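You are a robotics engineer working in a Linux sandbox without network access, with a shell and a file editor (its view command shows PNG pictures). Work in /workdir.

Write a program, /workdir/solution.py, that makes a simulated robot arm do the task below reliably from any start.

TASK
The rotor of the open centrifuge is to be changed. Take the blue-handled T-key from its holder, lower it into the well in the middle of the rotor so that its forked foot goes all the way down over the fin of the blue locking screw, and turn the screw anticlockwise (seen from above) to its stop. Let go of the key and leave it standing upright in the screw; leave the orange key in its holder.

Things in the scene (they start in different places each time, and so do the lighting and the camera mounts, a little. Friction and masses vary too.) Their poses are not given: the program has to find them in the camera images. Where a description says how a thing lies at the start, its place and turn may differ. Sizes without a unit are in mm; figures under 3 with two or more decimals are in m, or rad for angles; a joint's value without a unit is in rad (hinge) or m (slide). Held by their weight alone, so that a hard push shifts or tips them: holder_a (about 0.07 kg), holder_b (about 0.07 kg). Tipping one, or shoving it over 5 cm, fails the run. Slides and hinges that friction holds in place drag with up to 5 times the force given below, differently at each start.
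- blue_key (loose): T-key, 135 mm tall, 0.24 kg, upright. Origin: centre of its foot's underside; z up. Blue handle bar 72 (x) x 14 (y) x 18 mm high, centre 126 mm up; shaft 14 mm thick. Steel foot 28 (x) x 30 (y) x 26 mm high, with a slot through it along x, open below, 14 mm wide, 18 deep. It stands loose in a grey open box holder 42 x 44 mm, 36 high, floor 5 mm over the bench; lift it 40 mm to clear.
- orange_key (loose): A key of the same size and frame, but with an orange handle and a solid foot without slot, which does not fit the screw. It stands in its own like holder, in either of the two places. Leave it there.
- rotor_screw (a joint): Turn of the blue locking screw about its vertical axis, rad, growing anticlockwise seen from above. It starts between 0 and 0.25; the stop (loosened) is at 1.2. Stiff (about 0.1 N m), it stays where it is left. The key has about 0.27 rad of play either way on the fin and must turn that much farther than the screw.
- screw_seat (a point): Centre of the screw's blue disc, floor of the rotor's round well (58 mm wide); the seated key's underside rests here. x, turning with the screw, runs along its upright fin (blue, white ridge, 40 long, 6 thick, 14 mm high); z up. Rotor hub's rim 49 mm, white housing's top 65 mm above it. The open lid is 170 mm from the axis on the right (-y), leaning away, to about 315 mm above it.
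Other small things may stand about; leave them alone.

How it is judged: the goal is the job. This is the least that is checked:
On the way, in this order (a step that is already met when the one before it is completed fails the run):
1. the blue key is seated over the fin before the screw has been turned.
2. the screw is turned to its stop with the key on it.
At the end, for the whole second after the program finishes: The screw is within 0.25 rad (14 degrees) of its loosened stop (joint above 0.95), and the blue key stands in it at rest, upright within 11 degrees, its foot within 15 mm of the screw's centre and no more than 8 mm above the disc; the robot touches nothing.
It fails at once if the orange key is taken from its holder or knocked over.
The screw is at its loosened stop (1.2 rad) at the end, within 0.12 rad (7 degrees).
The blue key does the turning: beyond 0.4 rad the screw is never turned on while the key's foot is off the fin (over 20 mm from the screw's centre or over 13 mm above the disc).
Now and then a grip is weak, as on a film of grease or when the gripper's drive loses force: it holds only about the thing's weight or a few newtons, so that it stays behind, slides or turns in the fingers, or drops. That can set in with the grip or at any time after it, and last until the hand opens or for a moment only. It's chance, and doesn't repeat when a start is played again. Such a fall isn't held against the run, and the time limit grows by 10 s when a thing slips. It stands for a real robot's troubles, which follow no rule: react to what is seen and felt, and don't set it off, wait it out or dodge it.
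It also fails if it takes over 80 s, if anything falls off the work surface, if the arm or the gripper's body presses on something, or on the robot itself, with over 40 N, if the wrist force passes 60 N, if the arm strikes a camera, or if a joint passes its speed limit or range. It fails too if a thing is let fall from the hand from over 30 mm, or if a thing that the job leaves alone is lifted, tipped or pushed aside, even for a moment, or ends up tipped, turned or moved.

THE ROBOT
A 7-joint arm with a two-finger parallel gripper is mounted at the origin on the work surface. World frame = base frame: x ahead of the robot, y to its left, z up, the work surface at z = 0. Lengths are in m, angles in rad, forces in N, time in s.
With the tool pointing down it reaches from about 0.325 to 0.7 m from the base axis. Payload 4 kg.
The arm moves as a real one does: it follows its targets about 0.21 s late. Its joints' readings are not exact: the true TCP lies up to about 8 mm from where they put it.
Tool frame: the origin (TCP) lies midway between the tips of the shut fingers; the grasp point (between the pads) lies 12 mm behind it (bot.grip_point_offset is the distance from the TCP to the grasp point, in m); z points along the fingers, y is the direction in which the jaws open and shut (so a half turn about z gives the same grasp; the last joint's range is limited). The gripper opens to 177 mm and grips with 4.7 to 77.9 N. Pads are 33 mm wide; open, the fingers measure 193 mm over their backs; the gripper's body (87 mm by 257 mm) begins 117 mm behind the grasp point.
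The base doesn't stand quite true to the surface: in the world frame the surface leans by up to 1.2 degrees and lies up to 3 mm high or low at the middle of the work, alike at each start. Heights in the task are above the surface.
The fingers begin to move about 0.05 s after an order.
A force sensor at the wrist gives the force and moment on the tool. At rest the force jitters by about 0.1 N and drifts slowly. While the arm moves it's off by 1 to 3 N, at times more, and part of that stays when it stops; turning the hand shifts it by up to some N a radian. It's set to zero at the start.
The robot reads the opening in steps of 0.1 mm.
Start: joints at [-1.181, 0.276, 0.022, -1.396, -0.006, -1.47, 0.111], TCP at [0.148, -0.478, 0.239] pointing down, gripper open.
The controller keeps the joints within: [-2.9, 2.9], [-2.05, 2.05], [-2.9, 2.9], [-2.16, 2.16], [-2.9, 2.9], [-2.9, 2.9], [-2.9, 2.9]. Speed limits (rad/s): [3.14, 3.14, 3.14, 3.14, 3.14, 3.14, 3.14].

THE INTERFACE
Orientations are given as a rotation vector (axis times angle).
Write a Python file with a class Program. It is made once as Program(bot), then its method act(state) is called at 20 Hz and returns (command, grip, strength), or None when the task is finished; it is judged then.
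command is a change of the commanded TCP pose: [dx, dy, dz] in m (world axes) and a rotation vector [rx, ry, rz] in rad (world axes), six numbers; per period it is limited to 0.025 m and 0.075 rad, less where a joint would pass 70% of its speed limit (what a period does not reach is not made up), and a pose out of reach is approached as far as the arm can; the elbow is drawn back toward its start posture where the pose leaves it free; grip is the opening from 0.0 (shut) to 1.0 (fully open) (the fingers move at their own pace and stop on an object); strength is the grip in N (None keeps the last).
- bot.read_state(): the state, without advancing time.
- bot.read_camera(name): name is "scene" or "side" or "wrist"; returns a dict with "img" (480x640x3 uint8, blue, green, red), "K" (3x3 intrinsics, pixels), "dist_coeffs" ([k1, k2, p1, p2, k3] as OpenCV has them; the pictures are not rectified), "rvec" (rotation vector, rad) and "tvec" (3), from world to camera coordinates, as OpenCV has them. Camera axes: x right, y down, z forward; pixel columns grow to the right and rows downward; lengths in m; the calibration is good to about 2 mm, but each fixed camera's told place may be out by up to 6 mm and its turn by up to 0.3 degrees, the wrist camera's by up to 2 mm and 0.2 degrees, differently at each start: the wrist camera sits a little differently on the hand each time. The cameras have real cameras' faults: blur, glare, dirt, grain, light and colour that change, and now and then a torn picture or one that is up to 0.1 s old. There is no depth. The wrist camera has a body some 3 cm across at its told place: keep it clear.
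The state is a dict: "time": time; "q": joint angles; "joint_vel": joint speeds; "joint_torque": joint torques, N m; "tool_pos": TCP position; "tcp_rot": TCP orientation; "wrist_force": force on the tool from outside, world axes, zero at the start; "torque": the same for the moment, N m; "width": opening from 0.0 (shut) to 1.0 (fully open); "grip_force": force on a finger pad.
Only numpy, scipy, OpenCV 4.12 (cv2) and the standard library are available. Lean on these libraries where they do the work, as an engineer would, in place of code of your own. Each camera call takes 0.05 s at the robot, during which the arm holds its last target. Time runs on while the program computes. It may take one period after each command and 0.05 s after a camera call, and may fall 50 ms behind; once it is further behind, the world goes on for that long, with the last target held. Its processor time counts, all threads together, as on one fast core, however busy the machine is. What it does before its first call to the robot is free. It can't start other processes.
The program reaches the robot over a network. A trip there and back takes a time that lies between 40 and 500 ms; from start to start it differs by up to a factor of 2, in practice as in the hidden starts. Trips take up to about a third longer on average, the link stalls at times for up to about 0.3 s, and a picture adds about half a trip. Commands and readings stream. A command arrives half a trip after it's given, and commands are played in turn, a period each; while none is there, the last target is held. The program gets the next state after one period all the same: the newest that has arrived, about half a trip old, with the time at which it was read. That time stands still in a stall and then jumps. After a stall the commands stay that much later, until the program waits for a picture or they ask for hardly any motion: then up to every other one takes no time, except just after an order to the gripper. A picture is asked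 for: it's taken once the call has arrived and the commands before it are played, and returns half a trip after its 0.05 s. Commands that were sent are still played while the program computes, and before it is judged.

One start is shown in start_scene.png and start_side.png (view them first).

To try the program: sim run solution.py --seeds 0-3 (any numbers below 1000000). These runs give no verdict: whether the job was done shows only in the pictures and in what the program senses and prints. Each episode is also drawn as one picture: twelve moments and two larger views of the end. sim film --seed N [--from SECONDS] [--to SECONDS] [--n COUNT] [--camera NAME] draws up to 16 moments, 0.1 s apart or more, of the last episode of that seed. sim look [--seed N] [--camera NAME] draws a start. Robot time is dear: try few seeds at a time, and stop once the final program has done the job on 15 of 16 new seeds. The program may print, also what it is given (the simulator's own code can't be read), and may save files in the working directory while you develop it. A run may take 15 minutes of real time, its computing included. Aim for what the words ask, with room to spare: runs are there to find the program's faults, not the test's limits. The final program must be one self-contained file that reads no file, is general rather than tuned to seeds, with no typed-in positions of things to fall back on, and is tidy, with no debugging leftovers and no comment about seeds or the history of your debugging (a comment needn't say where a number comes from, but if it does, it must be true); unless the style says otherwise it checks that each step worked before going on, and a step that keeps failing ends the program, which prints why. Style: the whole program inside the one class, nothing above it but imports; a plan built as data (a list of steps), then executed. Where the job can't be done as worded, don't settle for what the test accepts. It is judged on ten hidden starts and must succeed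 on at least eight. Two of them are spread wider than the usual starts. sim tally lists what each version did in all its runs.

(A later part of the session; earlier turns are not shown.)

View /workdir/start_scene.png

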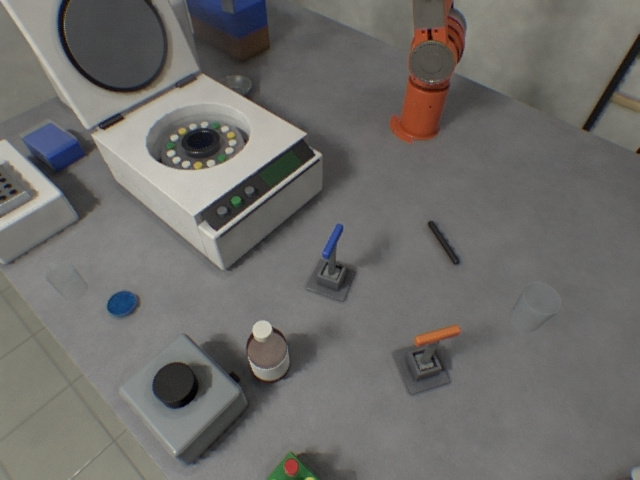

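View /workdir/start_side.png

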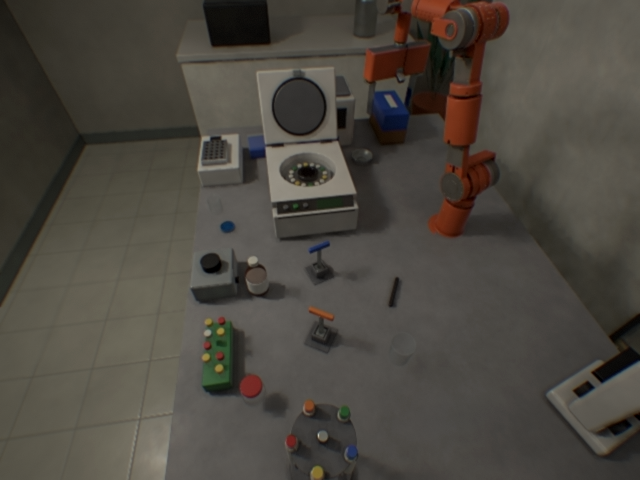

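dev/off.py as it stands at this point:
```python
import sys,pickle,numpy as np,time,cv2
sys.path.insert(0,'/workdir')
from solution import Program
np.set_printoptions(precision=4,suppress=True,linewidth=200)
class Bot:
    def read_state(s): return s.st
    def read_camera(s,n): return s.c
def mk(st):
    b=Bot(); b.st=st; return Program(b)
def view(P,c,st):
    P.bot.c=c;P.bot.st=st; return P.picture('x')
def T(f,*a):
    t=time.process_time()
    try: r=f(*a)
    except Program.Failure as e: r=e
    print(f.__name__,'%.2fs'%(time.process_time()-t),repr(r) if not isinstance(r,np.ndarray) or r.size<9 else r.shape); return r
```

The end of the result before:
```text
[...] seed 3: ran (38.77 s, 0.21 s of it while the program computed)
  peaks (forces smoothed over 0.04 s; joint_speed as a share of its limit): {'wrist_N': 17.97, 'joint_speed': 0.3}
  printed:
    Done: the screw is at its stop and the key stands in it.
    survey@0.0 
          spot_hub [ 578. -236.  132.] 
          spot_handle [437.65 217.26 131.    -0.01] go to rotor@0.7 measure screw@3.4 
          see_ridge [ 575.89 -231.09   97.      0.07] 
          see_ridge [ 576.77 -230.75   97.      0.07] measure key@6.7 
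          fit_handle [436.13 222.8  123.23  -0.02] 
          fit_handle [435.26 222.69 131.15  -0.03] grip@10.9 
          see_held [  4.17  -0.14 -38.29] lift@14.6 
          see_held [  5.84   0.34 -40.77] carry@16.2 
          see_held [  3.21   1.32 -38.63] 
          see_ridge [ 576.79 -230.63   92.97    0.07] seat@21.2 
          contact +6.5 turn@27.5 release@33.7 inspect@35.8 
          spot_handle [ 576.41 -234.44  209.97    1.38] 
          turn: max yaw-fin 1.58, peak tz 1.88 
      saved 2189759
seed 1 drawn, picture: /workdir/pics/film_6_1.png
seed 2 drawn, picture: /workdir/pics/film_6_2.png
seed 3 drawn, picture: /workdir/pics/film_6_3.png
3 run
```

```bash
cd /workdir; cat > dev/sheet.py <<'E'
import sys,pickle,cv2,numpy as np
rows=[]
for n in sys.argv[1:]:
    S=pickle.load(open(f'd/r{n}.pkl','rb'))[0]
    I=[]
    for t,nm,c,st in S:
        if nm=='wrist':
            im=c['img'][:420,170:440].copy(); cv2.putText(im,'%s %.1f'%(t,st['time']),(3,410),0,.5,(0,255,0),1); I.append(im)
    rows.append(I[-9:])
m=max(map(len,rows))
cv2.imwrite('m.png',np.vstack([np.hstack(r+[r[0]*0]*(m-len(r))) for r in rows]))
E
python3 dev/sheet.py 2189904 2189817 2189759; python3 -c "
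import pickle,cv2,numpy as np
R=[]
for n in (2189904,2189817):
    S=pickle.load(open(f'd/r{n}.pkl','rb'))[0]; R.append(np.hstack([S[i][2]['img'] for i in (0,1,-2,-1)]))
cv2.imwrite('m2.png',np.vstack(R))"
```

View /workdir/m.png

View /workdir/m2.png

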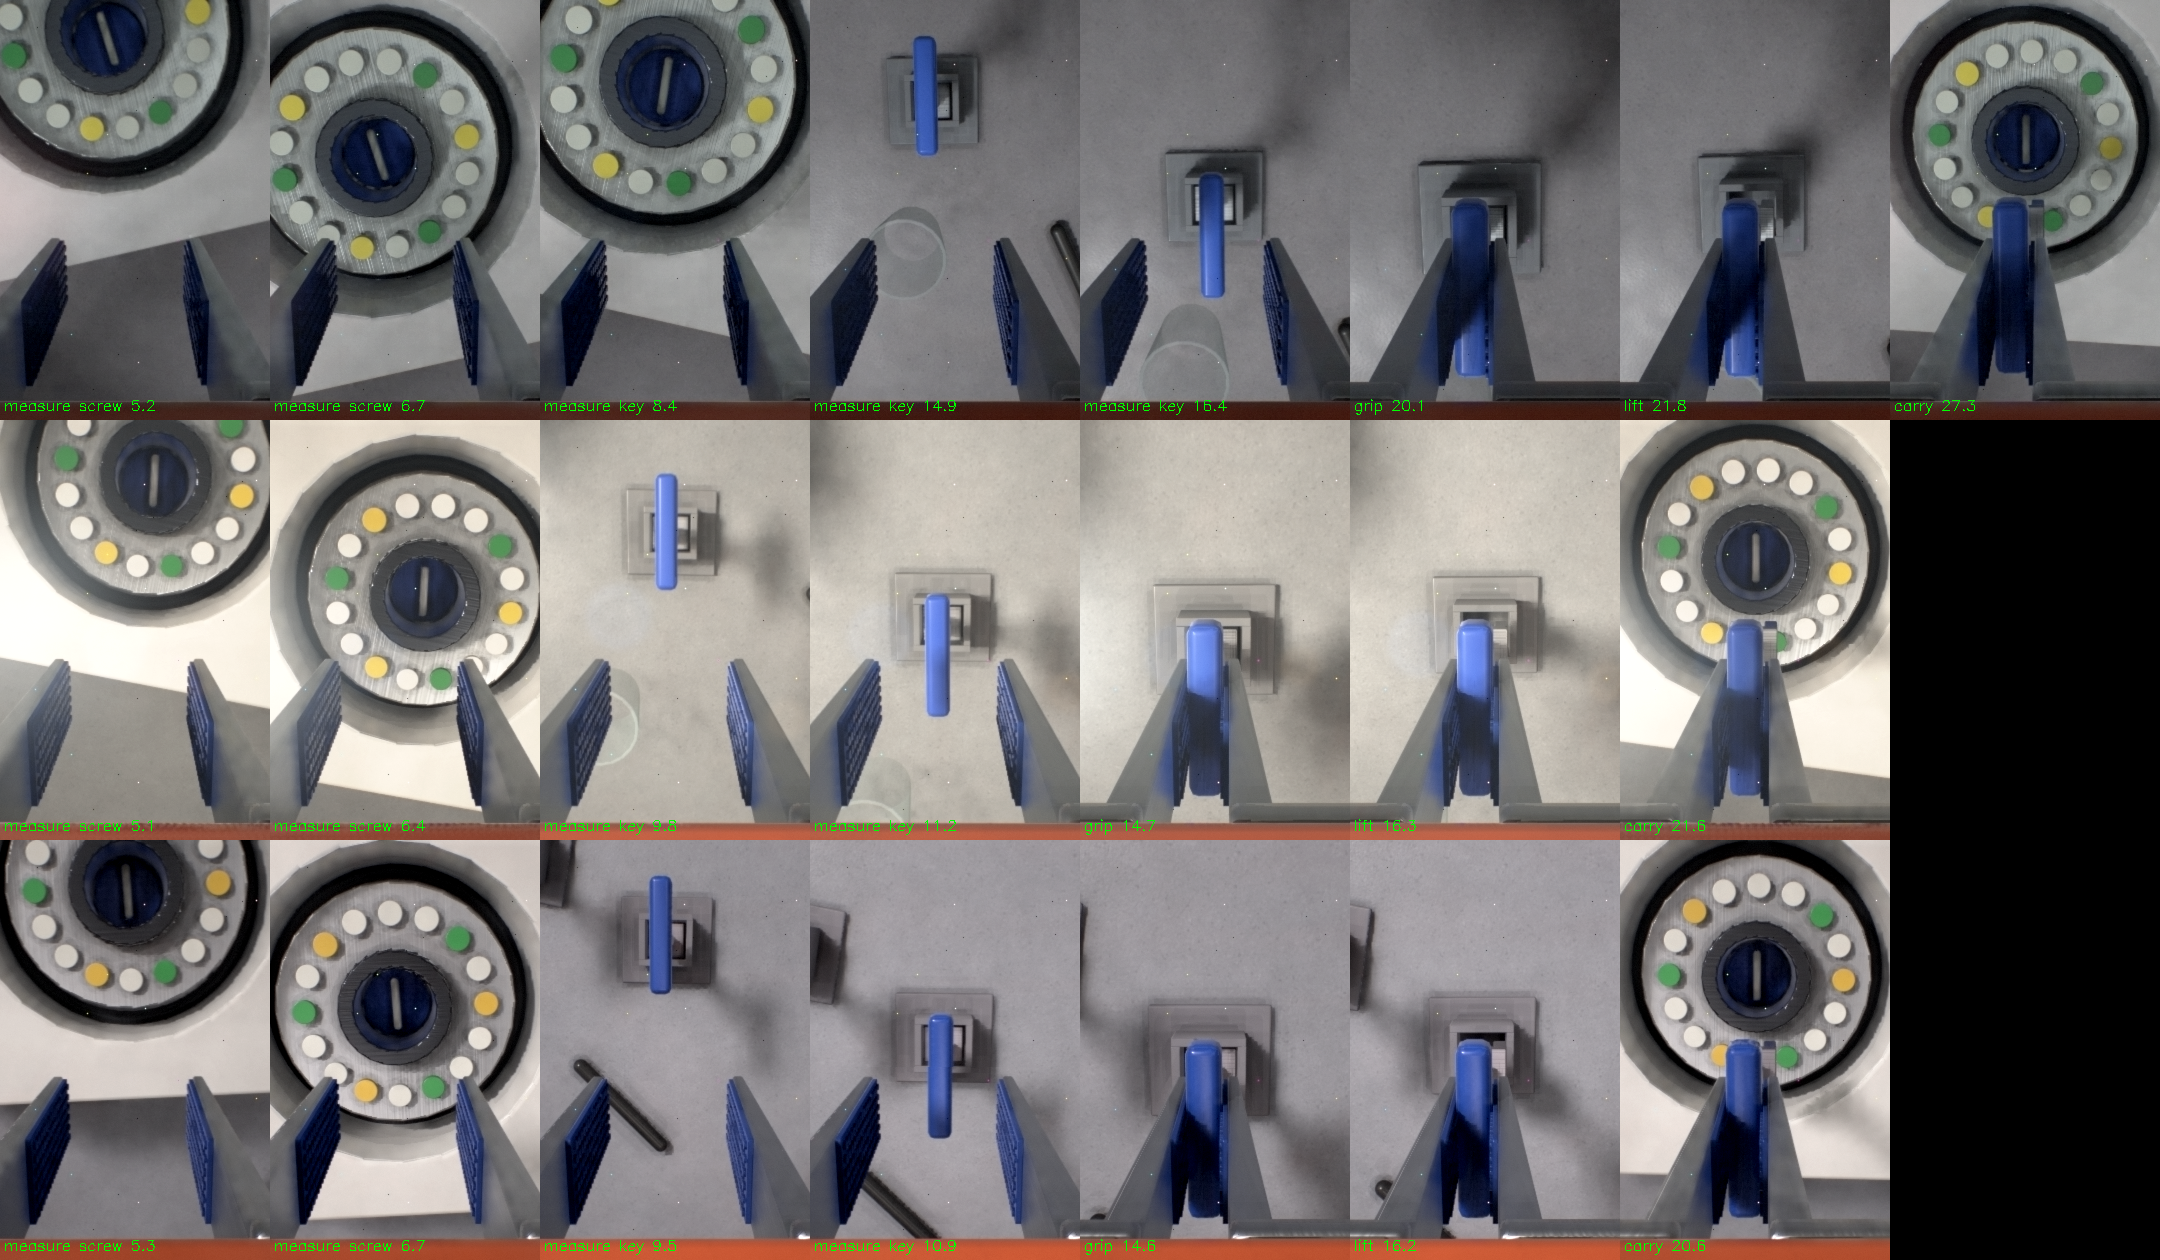

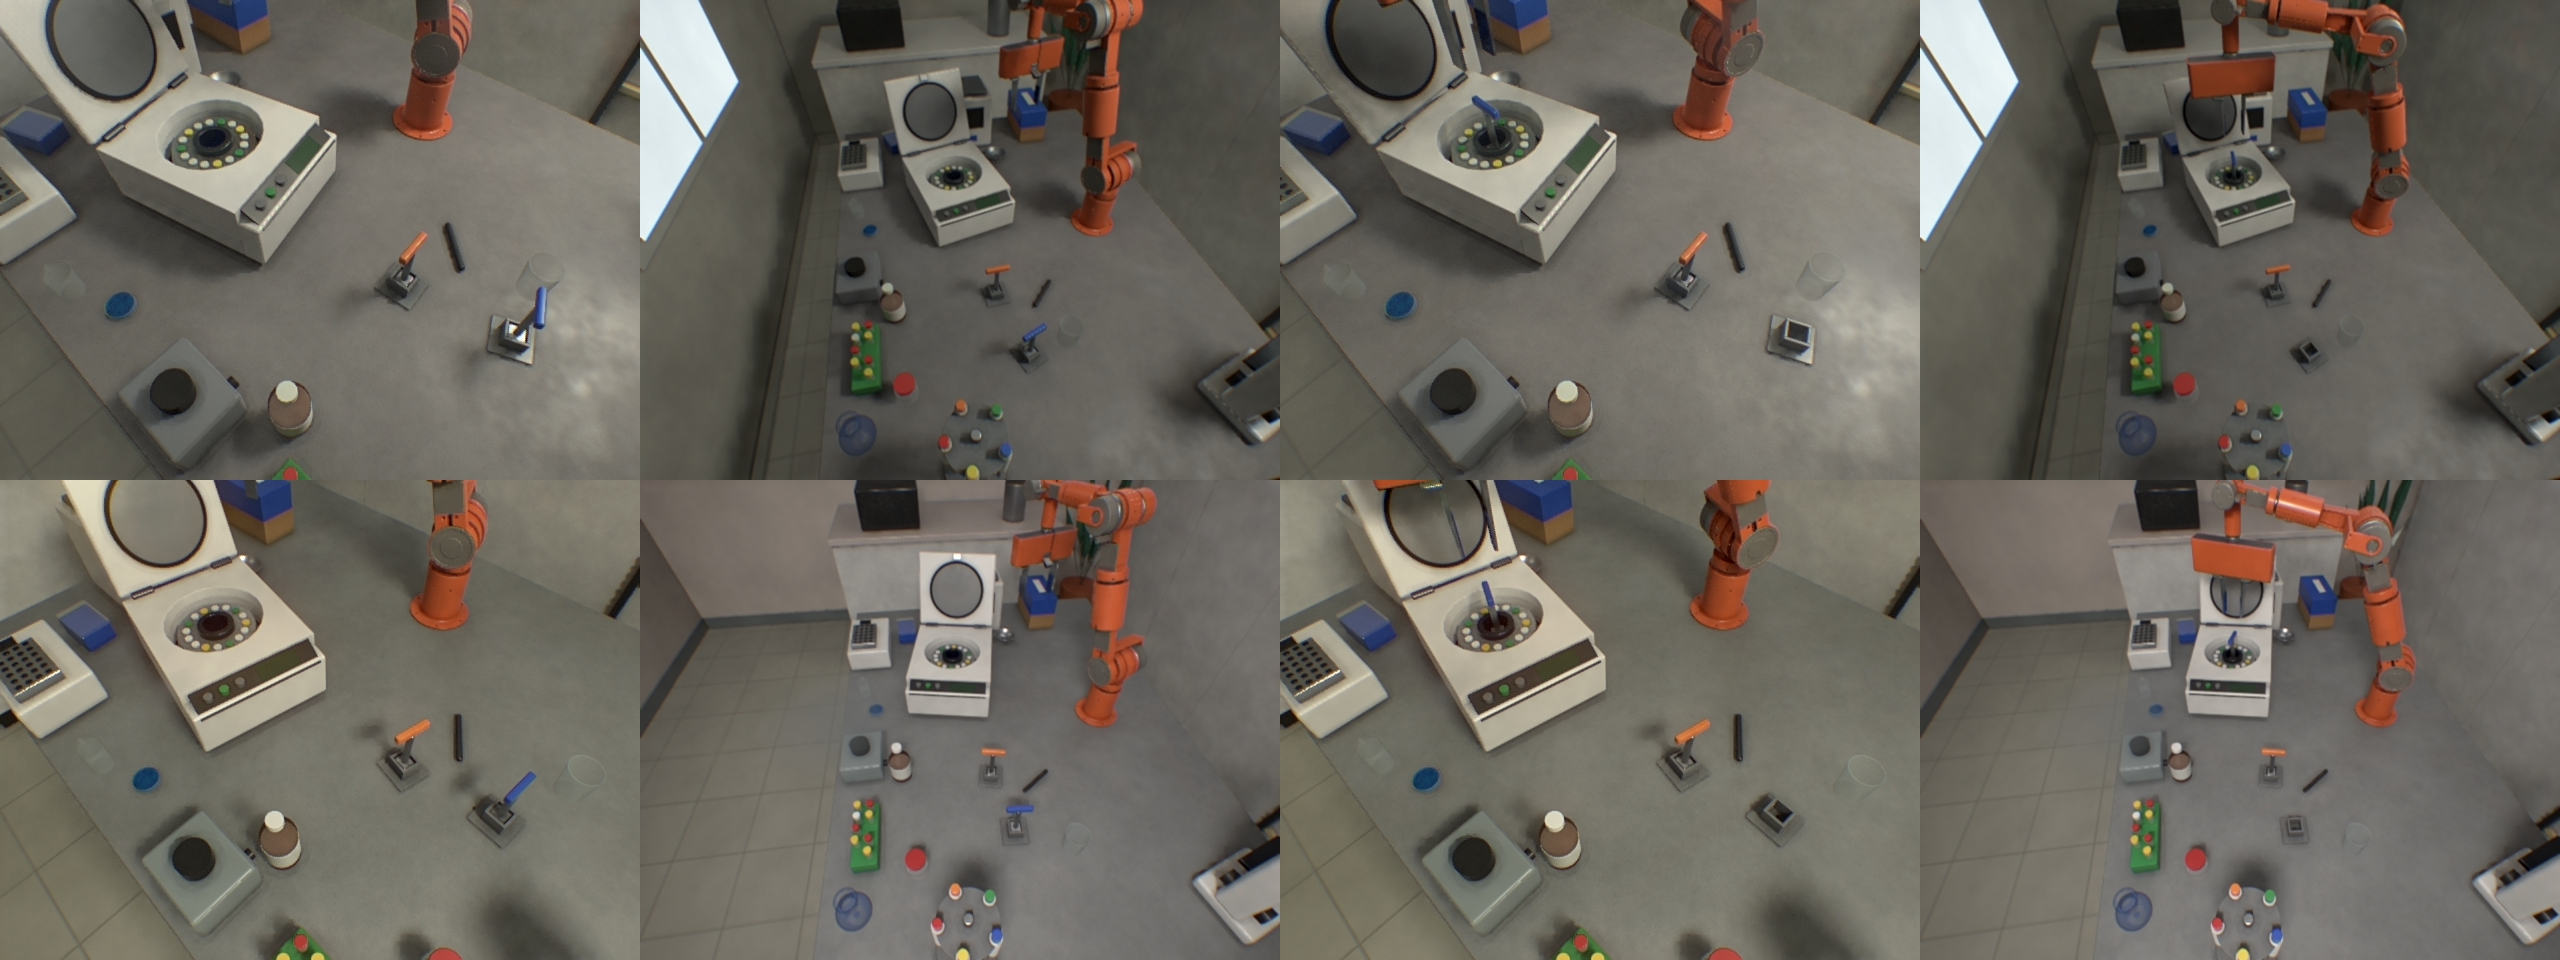

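```bash
cd /workdir; cat > dev/t3.py <<'E'
from off import *
rows=[]
for n in sys.argv[1:]:
    S,L,C=pickle.load(open(f'd/r{n}.pkl','rb')); P=mk(S[0][3]); O=[]
    for i,nm,r in C:
        if nm not in('see_held','fit_handle'): continue
        t,_,c,st=S[i]; v=view(P,c,st)
        if nm=='see_held': o=P.handle_outline(v,v.tool_pos+v.tool_rot.apply(r),v.tool_rot)
        else: o=P.handle_outline(v,r[0],P.down(r[1]))
        u=o[:,0].mean(0).astype(int); y0=max(0,u[1]-100)
        im=cv2.resize(c['img'],None,fx=3,fy=3,interpolation=cv2.INTER_CUBIC); b=cv2.cvtColor(cv2.resize(np.clip(P.solid_blue(v)*200+40,0,255).astype(np.uint8),None,fx=3,fy=3),8)
        cv2.polylines(b,[(o*3+1).astype(np.int32)],True,(0,0,255))
        sl=np.s_[3*y0:3*y0+600,3*u[0]-95:3*u[0]+95]; O+=[im[sl],b[sl]]
    rows.append(np.hstack(O[-10:]))
cv2.imwrite('m.png',np.vstack(rows))
E
python3 dev/t3.py 2189904 2189817 2189759
```

View /workdir/m.png

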